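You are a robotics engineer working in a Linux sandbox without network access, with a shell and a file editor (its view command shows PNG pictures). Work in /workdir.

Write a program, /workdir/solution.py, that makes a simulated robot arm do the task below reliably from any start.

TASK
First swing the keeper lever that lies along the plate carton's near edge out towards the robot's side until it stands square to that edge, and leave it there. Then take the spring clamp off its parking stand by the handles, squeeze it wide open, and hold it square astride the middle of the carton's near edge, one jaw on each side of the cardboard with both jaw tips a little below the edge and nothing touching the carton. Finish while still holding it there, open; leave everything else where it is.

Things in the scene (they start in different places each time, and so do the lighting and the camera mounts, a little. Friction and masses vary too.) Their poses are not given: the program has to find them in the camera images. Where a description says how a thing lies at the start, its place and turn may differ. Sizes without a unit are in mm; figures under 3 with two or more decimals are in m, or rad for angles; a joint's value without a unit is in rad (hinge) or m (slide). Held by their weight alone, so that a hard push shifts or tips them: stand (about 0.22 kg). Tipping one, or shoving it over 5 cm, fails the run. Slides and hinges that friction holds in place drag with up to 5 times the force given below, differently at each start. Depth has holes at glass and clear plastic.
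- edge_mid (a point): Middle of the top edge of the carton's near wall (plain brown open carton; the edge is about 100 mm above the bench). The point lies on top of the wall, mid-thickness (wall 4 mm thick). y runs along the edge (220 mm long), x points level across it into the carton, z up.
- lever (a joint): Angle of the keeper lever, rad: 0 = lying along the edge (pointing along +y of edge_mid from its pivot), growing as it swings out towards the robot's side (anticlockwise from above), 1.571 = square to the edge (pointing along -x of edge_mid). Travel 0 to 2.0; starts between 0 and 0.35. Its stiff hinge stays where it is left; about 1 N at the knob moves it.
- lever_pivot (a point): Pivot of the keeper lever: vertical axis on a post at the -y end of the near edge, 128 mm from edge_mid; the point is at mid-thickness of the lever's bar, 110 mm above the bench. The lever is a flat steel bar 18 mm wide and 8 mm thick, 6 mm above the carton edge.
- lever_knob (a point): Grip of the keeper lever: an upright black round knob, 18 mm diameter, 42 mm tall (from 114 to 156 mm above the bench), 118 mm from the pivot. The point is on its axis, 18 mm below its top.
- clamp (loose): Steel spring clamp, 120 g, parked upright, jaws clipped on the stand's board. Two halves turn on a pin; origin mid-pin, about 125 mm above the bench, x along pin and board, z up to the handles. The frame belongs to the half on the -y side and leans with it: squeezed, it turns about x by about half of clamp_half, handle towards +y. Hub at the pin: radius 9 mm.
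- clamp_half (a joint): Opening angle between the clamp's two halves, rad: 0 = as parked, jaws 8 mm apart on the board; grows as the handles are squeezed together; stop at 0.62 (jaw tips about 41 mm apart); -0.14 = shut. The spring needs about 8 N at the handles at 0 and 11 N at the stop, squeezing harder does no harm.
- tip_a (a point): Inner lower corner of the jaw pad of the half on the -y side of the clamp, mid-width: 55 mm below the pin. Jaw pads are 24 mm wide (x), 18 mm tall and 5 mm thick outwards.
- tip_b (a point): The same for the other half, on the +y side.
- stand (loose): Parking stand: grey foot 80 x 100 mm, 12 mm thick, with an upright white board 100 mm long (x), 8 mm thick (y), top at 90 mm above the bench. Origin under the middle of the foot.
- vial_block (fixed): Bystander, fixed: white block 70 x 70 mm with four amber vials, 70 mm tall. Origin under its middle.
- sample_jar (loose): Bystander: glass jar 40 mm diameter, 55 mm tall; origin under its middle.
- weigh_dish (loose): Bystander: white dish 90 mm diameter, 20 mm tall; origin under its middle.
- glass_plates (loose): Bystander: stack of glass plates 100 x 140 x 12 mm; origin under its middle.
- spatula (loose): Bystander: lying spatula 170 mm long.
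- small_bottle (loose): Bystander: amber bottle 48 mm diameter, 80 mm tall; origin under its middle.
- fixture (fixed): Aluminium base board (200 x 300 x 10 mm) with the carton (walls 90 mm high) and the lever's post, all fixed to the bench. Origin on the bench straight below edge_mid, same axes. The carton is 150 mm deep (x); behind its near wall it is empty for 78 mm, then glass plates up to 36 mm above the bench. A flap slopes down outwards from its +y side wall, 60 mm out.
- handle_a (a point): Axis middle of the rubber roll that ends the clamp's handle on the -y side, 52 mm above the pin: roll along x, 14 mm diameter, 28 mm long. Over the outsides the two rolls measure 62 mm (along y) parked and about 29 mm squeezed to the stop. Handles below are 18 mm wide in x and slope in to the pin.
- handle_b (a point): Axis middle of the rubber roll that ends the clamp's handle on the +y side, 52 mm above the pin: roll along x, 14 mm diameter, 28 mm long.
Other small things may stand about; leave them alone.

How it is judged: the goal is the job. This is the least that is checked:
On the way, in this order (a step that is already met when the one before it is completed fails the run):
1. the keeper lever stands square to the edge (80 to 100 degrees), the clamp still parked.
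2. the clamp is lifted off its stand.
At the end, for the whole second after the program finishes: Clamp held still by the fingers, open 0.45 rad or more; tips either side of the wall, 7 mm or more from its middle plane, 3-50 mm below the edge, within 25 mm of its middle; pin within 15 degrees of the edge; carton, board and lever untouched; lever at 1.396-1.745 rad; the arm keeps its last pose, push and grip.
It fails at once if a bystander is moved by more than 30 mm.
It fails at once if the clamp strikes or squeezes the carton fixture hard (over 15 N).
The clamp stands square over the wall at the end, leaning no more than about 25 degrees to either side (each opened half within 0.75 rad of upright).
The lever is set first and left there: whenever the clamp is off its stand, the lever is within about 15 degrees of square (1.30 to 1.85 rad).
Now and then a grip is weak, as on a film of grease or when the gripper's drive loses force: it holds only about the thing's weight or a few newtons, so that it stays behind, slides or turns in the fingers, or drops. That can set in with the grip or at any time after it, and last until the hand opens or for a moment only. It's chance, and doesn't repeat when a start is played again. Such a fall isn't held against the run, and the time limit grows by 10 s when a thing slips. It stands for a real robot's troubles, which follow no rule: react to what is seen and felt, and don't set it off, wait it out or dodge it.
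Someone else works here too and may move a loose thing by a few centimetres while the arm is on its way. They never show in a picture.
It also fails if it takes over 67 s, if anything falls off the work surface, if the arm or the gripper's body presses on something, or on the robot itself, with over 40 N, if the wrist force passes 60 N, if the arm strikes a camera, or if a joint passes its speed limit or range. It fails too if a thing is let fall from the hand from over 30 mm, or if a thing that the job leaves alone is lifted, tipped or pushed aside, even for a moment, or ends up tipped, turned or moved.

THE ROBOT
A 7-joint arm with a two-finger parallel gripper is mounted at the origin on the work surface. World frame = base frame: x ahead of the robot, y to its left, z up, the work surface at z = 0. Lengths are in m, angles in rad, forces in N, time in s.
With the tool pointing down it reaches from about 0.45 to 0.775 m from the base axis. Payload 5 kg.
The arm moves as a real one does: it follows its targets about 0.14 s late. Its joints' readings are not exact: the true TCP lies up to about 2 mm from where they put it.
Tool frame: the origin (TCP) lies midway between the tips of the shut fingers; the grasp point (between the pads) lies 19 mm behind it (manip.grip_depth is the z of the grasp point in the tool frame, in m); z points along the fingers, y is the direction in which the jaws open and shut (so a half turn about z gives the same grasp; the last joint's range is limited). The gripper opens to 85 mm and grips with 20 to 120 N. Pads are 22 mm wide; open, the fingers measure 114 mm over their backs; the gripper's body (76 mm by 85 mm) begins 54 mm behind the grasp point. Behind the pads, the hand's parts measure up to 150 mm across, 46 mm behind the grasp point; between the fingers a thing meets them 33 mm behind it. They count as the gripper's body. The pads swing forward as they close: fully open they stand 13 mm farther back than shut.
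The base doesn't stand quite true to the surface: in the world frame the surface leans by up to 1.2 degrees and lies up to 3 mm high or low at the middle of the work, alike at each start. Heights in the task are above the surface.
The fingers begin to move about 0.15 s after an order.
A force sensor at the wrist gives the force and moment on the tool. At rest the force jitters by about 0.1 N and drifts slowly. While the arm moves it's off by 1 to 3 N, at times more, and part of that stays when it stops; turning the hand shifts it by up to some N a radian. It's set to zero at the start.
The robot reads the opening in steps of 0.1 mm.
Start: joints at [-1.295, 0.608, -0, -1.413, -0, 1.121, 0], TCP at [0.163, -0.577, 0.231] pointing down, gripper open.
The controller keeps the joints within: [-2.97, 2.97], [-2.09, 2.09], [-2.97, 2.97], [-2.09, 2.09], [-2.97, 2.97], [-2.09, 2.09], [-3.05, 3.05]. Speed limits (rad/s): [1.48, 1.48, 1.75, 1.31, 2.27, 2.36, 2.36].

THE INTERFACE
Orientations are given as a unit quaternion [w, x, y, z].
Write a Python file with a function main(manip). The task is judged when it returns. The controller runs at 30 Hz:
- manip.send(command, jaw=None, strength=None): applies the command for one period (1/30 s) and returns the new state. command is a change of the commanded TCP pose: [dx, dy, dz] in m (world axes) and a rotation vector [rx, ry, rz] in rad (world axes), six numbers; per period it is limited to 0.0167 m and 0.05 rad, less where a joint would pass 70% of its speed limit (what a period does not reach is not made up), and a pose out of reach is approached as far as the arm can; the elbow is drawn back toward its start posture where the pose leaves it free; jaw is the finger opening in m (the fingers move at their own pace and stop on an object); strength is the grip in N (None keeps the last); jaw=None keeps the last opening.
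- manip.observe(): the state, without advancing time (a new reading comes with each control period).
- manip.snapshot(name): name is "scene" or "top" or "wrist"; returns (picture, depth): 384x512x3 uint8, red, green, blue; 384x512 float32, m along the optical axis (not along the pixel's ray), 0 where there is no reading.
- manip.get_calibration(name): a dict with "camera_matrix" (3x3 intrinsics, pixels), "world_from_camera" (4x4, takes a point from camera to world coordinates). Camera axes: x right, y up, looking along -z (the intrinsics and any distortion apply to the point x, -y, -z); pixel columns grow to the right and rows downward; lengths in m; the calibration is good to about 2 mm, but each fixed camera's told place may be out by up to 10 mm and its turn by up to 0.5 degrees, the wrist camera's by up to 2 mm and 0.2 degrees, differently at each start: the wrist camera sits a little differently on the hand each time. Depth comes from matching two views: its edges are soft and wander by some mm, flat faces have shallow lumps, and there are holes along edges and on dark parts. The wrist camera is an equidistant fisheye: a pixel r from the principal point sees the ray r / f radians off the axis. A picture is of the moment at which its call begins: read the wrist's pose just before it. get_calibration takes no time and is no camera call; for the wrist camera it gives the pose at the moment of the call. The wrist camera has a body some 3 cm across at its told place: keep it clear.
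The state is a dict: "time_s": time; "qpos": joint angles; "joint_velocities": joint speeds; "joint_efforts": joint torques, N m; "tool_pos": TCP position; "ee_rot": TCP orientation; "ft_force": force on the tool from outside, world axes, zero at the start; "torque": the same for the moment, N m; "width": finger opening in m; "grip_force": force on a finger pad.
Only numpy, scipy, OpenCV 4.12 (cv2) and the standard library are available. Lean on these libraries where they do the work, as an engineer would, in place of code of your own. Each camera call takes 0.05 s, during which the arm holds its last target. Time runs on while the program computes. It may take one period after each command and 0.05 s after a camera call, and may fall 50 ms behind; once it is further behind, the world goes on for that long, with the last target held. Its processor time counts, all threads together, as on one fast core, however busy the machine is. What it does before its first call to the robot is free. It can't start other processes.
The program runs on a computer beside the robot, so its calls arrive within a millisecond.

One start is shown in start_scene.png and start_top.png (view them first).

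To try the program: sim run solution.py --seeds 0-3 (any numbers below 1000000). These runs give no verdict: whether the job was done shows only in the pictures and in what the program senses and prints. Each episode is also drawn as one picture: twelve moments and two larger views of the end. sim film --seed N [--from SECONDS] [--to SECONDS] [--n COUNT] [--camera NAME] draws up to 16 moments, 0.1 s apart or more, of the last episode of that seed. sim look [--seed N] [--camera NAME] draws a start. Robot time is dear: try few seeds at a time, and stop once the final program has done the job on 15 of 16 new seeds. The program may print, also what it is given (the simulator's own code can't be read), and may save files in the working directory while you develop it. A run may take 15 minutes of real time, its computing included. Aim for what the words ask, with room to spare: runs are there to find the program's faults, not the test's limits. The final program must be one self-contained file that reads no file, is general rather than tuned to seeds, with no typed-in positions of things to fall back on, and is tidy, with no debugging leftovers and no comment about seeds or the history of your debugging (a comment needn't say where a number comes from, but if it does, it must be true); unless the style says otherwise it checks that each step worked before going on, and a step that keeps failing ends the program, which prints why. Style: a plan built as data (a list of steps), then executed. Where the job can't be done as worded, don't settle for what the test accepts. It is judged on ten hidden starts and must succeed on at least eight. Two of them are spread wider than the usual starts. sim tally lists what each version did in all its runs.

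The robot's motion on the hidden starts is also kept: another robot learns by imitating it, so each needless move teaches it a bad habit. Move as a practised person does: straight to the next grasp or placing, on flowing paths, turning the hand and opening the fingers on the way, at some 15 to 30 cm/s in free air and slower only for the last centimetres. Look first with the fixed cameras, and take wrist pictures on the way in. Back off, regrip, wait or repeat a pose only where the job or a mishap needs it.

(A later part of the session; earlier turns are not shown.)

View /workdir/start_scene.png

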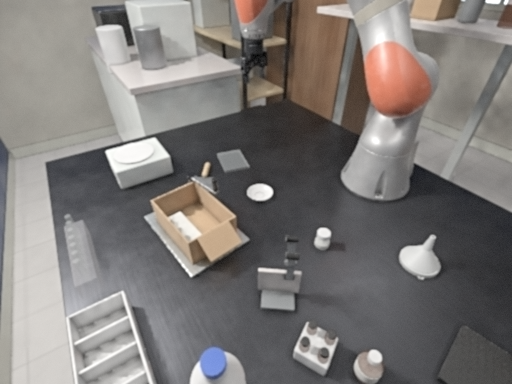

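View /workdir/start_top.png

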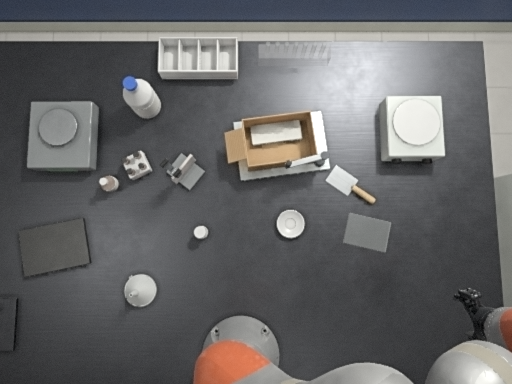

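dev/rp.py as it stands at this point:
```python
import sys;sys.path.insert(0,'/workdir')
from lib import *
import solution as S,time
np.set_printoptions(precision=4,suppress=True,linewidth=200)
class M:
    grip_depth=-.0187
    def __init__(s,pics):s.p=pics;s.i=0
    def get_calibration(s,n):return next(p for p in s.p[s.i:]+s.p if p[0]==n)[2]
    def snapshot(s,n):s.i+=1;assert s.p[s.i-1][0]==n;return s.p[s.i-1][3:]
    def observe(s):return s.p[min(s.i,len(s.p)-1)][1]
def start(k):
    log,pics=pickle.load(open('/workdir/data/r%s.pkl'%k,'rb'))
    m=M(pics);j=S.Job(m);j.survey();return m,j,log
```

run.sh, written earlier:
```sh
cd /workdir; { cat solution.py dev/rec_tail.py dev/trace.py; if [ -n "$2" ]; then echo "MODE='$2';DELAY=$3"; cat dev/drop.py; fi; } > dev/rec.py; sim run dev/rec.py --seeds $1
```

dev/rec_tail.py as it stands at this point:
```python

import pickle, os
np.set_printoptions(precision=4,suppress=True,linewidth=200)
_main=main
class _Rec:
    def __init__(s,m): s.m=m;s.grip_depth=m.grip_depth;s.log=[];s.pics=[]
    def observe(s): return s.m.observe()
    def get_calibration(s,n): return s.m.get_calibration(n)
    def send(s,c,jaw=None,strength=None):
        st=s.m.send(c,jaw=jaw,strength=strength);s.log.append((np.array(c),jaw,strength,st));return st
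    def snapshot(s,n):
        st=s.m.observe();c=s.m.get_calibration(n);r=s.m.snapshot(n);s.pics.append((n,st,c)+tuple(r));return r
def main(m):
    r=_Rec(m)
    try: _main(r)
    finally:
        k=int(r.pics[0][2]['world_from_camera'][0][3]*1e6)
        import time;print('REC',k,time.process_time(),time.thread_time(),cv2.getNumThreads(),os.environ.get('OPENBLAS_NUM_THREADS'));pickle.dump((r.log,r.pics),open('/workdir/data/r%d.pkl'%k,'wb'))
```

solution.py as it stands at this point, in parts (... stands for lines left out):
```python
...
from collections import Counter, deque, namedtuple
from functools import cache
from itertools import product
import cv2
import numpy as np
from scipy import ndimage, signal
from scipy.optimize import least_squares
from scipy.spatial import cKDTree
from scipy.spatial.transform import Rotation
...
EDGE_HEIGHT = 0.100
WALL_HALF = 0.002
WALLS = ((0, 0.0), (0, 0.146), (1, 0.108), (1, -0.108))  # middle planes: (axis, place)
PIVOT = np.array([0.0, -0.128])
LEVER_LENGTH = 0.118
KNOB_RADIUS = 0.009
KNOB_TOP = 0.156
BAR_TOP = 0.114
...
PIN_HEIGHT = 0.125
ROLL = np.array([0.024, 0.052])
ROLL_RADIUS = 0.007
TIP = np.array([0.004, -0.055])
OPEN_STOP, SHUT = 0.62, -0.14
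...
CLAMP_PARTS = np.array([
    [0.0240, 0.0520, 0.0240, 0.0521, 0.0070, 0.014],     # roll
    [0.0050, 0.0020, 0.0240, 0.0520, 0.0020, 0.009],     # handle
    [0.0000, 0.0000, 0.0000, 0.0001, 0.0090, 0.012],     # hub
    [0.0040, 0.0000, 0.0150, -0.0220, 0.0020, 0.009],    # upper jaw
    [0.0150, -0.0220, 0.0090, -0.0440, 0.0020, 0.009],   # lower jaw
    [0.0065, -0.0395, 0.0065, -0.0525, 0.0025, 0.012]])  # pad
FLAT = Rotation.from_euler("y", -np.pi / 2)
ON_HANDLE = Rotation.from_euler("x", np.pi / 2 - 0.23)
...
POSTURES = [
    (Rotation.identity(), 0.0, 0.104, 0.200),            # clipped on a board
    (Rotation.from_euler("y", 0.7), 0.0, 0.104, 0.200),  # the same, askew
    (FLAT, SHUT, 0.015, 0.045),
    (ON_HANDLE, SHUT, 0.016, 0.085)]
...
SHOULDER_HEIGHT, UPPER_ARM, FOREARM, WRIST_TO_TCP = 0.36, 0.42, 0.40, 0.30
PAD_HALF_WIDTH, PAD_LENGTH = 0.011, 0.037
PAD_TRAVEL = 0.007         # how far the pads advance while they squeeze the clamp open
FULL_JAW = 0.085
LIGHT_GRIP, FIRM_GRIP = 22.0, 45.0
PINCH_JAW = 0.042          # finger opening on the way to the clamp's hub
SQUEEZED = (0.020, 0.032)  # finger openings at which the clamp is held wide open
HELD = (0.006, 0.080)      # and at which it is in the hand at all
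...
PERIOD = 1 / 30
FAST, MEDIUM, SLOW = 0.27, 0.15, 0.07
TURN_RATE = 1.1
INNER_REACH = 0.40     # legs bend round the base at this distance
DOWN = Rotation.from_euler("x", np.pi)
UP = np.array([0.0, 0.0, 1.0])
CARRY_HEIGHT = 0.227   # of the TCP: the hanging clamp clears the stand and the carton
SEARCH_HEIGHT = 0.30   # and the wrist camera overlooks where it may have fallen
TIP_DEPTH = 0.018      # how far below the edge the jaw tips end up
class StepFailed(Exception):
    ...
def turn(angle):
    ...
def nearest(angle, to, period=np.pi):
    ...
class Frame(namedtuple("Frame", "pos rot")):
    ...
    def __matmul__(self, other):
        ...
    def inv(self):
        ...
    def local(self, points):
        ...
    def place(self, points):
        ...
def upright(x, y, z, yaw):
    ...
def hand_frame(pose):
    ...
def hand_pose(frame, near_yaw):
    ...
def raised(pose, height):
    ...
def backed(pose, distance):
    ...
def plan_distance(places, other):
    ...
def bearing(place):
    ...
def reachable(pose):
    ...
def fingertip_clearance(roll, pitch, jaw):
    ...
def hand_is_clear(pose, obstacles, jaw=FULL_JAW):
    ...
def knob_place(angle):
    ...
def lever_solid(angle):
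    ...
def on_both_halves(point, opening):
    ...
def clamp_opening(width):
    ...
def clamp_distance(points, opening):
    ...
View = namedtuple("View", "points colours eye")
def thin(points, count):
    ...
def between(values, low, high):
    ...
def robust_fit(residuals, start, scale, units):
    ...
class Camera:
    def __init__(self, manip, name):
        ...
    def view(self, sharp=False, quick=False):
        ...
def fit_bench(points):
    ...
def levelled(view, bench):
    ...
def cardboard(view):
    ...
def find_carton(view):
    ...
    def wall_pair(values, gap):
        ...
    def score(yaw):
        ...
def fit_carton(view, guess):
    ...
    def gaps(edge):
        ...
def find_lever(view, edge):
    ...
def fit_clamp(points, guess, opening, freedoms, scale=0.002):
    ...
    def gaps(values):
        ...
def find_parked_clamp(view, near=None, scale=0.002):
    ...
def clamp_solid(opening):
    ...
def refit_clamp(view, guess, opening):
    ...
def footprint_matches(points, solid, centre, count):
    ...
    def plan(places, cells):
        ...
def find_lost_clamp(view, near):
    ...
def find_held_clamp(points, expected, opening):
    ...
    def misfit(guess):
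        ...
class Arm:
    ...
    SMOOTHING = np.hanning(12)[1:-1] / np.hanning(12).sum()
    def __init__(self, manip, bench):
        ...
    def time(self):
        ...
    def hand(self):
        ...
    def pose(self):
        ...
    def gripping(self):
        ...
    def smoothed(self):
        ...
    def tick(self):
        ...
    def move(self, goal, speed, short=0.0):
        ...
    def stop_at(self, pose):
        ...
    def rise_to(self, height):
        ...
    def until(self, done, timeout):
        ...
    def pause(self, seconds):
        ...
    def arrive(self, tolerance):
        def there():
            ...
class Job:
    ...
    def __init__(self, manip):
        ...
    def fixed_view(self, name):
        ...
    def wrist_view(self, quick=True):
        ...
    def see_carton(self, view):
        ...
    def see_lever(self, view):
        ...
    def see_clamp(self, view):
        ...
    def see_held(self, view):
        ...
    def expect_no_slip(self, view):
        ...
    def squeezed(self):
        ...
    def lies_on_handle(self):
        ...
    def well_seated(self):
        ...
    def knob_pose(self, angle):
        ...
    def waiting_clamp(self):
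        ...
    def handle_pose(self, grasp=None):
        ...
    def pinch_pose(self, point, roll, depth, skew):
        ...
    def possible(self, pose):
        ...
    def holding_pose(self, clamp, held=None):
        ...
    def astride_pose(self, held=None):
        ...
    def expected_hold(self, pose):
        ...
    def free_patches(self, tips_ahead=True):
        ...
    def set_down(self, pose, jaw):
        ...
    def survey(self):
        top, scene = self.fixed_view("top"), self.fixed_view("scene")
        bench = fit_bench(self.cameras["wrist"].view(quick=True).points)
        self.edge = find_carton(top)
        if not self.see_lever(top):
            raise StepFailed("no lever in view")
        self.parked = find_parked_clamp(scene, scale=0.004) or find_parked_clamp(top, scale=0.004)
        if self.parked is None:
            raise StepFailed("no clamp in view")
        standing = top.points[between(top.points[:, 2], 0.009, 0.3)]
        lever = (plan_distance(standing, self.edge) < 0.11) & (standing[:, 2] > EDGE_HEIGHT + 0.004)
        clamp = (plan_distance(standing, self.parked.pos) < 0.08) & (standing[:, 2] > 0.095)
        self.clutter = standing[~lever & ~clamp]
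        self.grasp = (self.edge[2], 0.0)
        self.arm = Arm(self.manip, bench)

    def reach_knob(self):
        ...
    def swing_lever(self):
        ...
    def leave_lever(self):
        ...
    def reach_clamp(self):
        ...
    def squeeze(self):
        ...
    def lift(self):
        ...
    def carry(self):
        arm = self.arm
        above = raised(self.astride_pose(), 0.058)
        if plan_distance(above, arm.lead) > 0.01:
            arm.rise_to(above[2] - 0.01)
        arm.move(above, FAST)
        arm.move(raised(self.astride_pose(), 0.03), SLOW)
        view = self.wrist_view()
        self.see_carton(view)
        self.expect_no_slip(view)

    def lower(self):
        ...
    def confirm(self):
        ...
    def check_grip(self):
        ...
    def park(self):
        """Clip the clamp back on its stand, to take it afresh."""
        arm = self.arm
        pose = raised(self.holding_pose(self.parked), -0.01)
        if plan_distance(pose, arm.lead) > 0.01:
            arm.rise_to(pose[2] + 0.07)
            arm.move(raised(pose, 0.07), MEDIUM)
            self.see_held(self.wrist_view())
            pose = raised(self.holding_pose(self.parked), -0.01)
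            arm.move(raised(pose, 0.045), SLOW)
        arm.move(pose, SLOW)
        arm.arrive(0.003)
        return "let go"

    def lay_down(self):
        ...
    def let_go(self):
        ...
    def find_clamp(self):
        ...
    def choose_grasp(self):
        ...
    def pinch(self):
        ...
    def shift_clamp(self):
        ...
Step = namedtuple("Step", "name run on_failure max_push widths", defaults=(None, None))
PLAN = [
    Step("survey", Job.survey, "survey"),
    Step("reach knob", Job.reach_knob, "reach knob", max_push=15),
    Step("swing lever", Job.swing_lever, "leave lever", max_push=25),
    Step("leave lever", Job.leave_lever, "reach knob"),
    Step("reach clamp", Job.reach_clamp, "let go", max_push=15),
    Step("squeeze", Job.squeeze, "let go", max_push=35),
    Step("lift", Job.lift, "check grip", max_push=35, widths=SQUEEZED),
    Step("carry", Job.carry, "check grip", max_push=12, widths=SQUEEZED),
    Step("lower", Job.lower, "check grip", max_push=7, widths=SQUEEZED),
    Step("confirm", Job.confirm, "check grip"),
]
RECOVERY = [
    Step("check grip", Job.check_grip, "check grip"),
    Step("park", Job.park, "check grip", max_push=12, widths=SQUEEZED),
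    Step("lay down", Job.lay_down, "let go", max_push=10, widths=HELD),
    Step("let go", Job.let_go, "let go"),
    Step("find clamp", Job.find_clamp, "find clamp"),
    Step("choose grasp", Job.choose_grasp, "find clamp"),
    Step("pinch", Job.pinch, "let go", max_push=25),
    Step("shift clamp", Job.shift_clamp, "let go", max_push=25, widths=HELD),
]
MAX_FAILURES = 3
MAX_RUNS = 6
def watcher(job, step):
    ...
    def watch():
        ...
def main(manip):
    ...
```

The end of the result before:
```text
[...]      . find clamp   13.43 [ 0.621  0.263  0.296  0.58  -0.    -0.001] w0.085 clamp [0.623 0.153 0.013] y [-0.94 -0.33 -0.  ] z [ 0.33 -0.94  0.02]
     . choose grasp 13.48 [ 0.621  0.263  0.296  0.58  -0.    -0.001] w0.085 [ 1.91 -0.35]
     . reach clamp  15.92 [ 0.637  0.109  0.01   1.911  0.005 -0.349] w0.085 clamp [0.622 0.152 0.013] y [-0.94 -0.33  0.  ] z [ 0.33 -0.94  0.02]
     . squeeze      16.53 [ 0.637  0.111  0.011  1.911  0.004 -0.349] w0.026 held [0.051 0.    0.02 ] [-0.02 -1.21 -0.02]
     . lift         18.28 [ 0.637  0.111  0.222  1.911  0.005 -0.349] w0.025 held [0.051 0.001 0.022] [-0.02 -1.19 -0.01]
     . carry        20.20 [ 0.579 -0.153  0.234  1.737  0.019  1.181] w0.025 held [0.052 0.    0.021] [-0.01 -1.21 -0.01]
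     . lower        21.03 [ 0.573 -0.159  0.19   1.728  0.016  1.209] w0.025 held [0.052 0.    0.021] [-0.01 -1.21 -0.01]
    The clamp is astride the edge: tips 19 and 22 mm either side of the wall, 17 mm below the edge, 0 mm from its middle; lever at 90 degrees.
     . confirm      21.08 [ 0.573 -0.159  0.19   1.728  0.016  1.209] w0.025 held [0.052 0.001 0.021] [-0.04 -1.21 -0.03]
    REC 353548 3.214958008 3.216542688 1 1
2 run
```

```bash
cd /workdir; python3 - <<'E'
s=open('solution.py').read()
def rep(a,b):
    global s
    assert a in s,a
    s=s.replace(a,b)
rep('''        if plan_distance(pose, arm.lead) > 0.01:
            arm.rise_to(pose[2] + 0.07)
''','''        tips = self.parked.local((arm.hand() @ self.held).place(on_both_halves(TIP, OPEN_STOP)))
        if plan_distance(pose, arm.lead) > 0.01 or abs(tips[:, 1].mean()) > 0.007:
            arm.rise_to(pose[2] + 0.07)
''')
rep('''        if plan_distance(above, arm.lead) > 0.01:
            arm.rise_to(above[2] - 0.01)
''','''        arm.rise_to(above[2] - 0.01)
''')
open('solution.py','w').write(s)
E
F="survey|knob|lever  |drawn";  bash dev/run.sh 21-21 drop 0.15 | grep -v -E "$F"; bash dev/run.sh 100-111 | tee /tmp/nat1 | grep -E "^seed.*: |peaks|failed|Giving|astride|Error|REC"
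```

```text
seed 21: ran (23.52 s, 0.47 s of it while the program computed)
  peaks (forces smoothed over 0.04 s; joint_speed as a share of its limit): {'wrist_N': 33.25, 'joint_speed': 0.49}
  printed:
     . reach clamp  8.93 [ 0.453  0.375  0.154  0.68  -0.     0.   ] w0.085 clamp [0.453 0.375 0.125] y [-0.63  0.78  0.  ] z [0. 0. 1.]
     . squeeze      9.55 [ 0.453  0.375  0.147  0.681 -0.     0.   ] w0.027 held [0.    0.001 0.039] [-0.02  0.01  0.  ]
     . lift         9.92 [ 0.452  0.375  0.162  0.681 -0.     0.   ] w0.037 held [0.    0.001 0.039] [-0.02  0.01  0.  ]
    'lift' failed: the grip changed to 37 mm.
     . check grip   11.10 [ 0.453  0.375  0.181  0.681  0.    -0.001] w0.026 held [-0.001  0.013  0.041] [-0.22  0.    0.  ]
     . park         11.30 [0.452 0.375 0.181 0.681 0.    0.   ] w0.026 held [-0.001  0.013  0.041] [-0.22  0.    0.  ]
    'park' failed: the hand met 12 N.
     . check grip   11.68 [ 0.452  0.375  0.181  0.681 -0.     0.001] w0.026 held [-0.001  0.013  0.041] [-0.23  0.    0.  ]
     . park         13.60 [ 0.451  0.378  0.156  0.682  0.229 -0.013] w0.026 held [-0.001  0.013  0.041] [-0.23  0.01 -0.  ]
     . let go       14.67 [ 0.456  0.371  0.19   0.682  0.229 -0.014] w0.085 held [-0.001  0.013  0.041] [-0.23  0.01 -0.  ]
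     . find clamp   15.62 [ 0.459  0.367  0.293  0.684  0.024 -0.002] w0.085 clamp [0.45  0.38  0.125] y [-0.57  0.82  0.01] z [ 0.02 -0.01  1.  ]
     . choose grasp 15.79 [ 0.459  0.367  0.293  0.684  0.024 -0.002] w0.085 [0.61 0.  ]
     . reach clamp  17.29 [0.449 0.379 0.154 0.606 0.    0.   ] w0.085 clamp [0.449 0.379 0.125] y [-0.57  0.82  0.  ] z [-0. -0.  1.]
     . squeeze      17.91 [ 0.449  0.379  0.153  0.606  0.    -0.   ] w0.027 held [0.001 0.001 0.04 ] [-0.02  0.01 -0.  ]
     . lift         18.69 [ 0.449  0.379  0.221  0.606  0.    -0.   ] w0.026 held [0.001 0.001 0.041] [-0.02 -0.    0.  ]
     . carry        21.34 [ 0.512 -0.197  0.217  1.369  0.021  0.001] w0.026 held [0.001 0.001 0.041] [-0.02  0.01 -0.  ]
     . lower        22.18 [ 0.513 -0.201  0.173  1.37   0.02  -0.006] w0.026 held [0.001 0.001 0.041] [-0.02  0.01 -0.  ]
    The clamp is astride the edge: tips 20 and 21 mm either side of the wall, 17 mm below the edge, 1 mm from its middle; lever at 90 degrees.
     . confirm      22.23 [ 0.513 -0.201  0.173  1.37   0.02  -0.006] w0.026 held [0.001 0.001 0.041] [-0.03  0.   -0.  ]
    REC 365122 2.890002753 2.890722695 1 1
1 run
seed 100: ran (14.16 s, 0.23 s of it while the program computed)
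  peaks (forces smoothed over 0.04 s; joint_speed as a share of its limit): {'wrist_N': 5.54, 'joint_speed': 0.58}
    The clamp is astride the edge: tips 20 and 21 mm either side of the wall, 17 mm below the edge, 1 mm from its middle; lever at 90 degrees.
    REC 360633 1.549372809 1.550266232 1 1
seed 101: ran (14.41 s, 0.14 s of it while the program computed)
  peaks (forces smoothed over 0.04 s; joint_speed as a share of its limit): {'wrist_N': 6.43, 'joint_speed': 0.47}
    The clamp is astride the edge: tips 21 and 20 mm either side of the wall, 17 mm below the edge, 1 mm from its middle; lever at 91 degrees.
    REC 346381 1.515964508 1.516771282 1 1
seed 102: ran (13.27 s, 0.14 s of it while the program computed)
  peaks (forces smoothed over 0.04 s; joint_speed as a share of its limit): {'wrist_N': 2.73, 'joint_speed': 0.56}
    The clamp is astride the edge: tips 20 and 21 mm either side of the wall, 17 mm below the edge, 0 mm from its middle; lever at 90 degrees.
    REC 344430 1.514573759 1.514617112 1 1
seed 103: ran (15.43 s, 0.13 s of it while the program computed)
  peaks (forces smoothed over 0.04 s; joint_speed as a share of its limit): {'wrist_N': 3.89, 'joint_speed': 0.5}
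    The clamp is astride the edge: tips 20 and 21 mm either side of the wall, 17 mm below the edge, 0 mm from its middle; lever at 91 degrees.
    REC 352845 1.595061018 1.595477092 1 1
seed 104: ran (14.63 s)
  peaks (forces smoothed over 0.04 s; joint_speed as a share of its limit): {'wrist_N': 7.89, 'joint_speed': 0.52}
    The clamp is astride the edge: tips 20 and 21 mm either side of the wall, 17 mm below the edge, 1 mm from its middle; lever at 90 degrees.
    REC 365934 1.304396156 1.305263041 1 1
seed 105: ran (15.2 s)
  peaks (forces smoothed over 0.04 s; joint_speed as a share of its limit): {'wrist_N': 7.65, 'joint_speed': 0.49}
    The clamp is astride the edge: tips 21 and 21 mm either side of the wall, 17 mm below the edge, 0 mm from its middle; lever at 91 degrees.
    REC 341247 1.330854308 1.331739474 1 1
seed 106: ran (13.95 s, 0.15 s of it while the program computed)
  peaks (forces smoothed over 0.04 s; joint_speed as a share of its limit): {'wrist_N': 3.61, 'joint_speed': 0.49}
    The clamp is astride the edge: tips 20 and 21 mm either side of the wall, 17 mm below the edge, 0 mm from its middle; lever at 91 degrees.
    REC 339809 1.422584218 1.423499052 1 1
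seed 107: ran (14.17 s, 0.1 s of it while the program computed)
  peaks (forces smoothed over 0.04 s; joint_speed as a share of its limit): {'wrist_N': 3.27, 'joint_speed': 0.48}
    The clamp is astride the edge: tips 20 and 21 mm either side of the wall, 17 mm below the edge, 0 mm from its middle; lever at 91 degrees.
    REC 335397 1.315913021 1.316753164 1 1
seed 108: ran (15.62 s, 0.12 s of it while the program computed)
  peaks (forces smoothed over 0.04 s; joint_speed as a share of its limit): {'wrist_N': 6.87, 'joint_speed': 0.51}
    The clamp is astride the edge: tips 20 and 21 mm either side of the wall, 17 mm below the edge, 1 mm from its middle; lever at 91 degrees.
    REC 363418 1.300672824 1.301037174 1 1
seed 109: ran (14.06 s, 0.12 s of it while the program computed)
  peaks (forces smoothed over 0.04 s; joint_speed as a share of its limit): {'wrist_N': 5.3, 'joint_speed': 0.6}
    The clamp is astride the edge: tips 20 and 21 mm either side of the wall, 17 mm below the edge, 0 mm from its middle; lever at 91 degrees.
    REC 348434 1.344961882 1.345179554 1 1
seed 110: ran (14.3 s)
  peaks (forces smoothed over 0.04 s; joint_speed as a share of its limit): {'wrist_N': 5.34, 'joint_speed': 0.47}
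    The clamp is astride the edge: tips 20 and 21 mm either side of the wall, 17 mm below the edge, 1 mm from its middle; lever at 90 degrees.
    REC 343735 1.240543278 1.240726056 1 1
seed 111: ran (13.48 s, 0.05 s of it while the program computed)
  peaks (forces smoothed over 0.04 s; joint_speed as a share of its limit): {'wrist_N': 4.85, 'joint_speed': 0.48}
    The clamp is astride the edge: tips 21 and 21 mm either side of the wall, 17 mm below the edge, 0 mm from its middle; lever at 91 degrees.
    REC 372879 1.245828647 1.247121391 1 1
seed 100 drawn, picture: /workdir/pics/film_64_100.png
seed 101 drawn, picture: /workdir/pics/film_64_101.png
seed 102 drawn, picture: /workdir/pics/film_64_102.png
seed 103 drawn, picture: /workdir/pics/film_64_103.png
seed 104 drawn, picture: /workdir/pics/film_64_104.png
seed 105 drawn, picture: /workdir/pics/film_64_105.png
seed 106 drawn, picture: /workdir/pics/film_64_106.png
seed 107 drawn, picture: /workdir/pics/film_64_107.png
seed 108 drawn, picture: /workdir/pics/film_64_108.png
seed 109 drawn, picture: /workdir/pics/film_64_109.png
seed 110 drawn, picture: /workdir/pics/film_64_110.png
seed 111 drawn, picture: /workdir/pics/film_64_111.png
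```

```bash
cd /workdir; python3 - <<'E'
s=open('solution.py').read()
a="        self.grasp = (self.edge[2], 0.0)\n"
assert a in s
s=s.replace(a,"        self.grasp = (nearest(bearing(self.parked.rot.apply([1, 0, 0])), self.edge[2]), 0.0)\n")
open('solution.py','w').write(s)
E
cd dev; cat > v9.py <<'E'
from rp import *
ims=[]
for k in(360633,346381,363418):
    log,pics=pickle.load(open('/workdir/data/r%d.pkl'%k,'rb'))
    t=np.array([l[3]['time_s'] for l in log]);p=np.array([l[3]['tool_pos'] for l in log]);w=np.array([l[3]['width'] for l in log])
    v=np.linalg.norm(np.diff(p,axis=0),axis=1)/np.diff(t);im=np.full((330,1500,3),255,'u1')
    for y in(.1,.2,.3):im[int(320-y*1000)]=200
    for tt,y,c in((t[1:],v,(255,0,0)),(t,p[:,2],(0,0,255)),(t,w,(0,160,0))):cv2.polylines(im,[np.c_[tt*100,320-y*1000].astype('i4')],0,c,2)
    for q in pics:im[:,int(q[1]['time_s']*100)]=120
    ims.append(im)
save('d',grid(ims,1))
m,j,log=start(360633)
for e in([.47,-.03,-.45],[.46,-.1,-.4],[.72,-.25,.45],[.5,.1,-.4],[.75,0,0]):
    j.edge=np.array(e);print(e,[S.reachable(j.knob_pose(a)) for a in(0,.5,1,1.6)],j.knob_pose(1.6))
E
python3 v9.py
```

View /workdir/pics/d.png

View /workdir/pics/film_64_108.png

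```text
[0.47, -0.03, -0.45] [np.True_, np.True_, np.True_, np.True_] [ 0.2998 -0.0949  0.1247 -0.4121 -0.0438  0.3923]
[0.46, -0.1, -0.4] [np.True_, np.True_, np.True_, np.True_] [ 0.2953 -0.1723  0.1242 -0.3781  0.0476  0.3047]
[0.72, -0.25, 0.45] [np.True_, np.True_, np.True_, np.True_] [ 0.671  -0.4197  0.1233  0.4792  0.      0.    ]
[0.5, 0.1, -0.4] [np.True_, np.True_, np.True_, np.True_] [ 0.3341  0.0244  0.1243 -0.3497 -0.1395  0.2998]
[0.75, 0, 0] [np.True_, np.True_, np.True_, np.True_] [ 0.6321 -0.1314  0.1233  0.0292  0.      0.    ]
```

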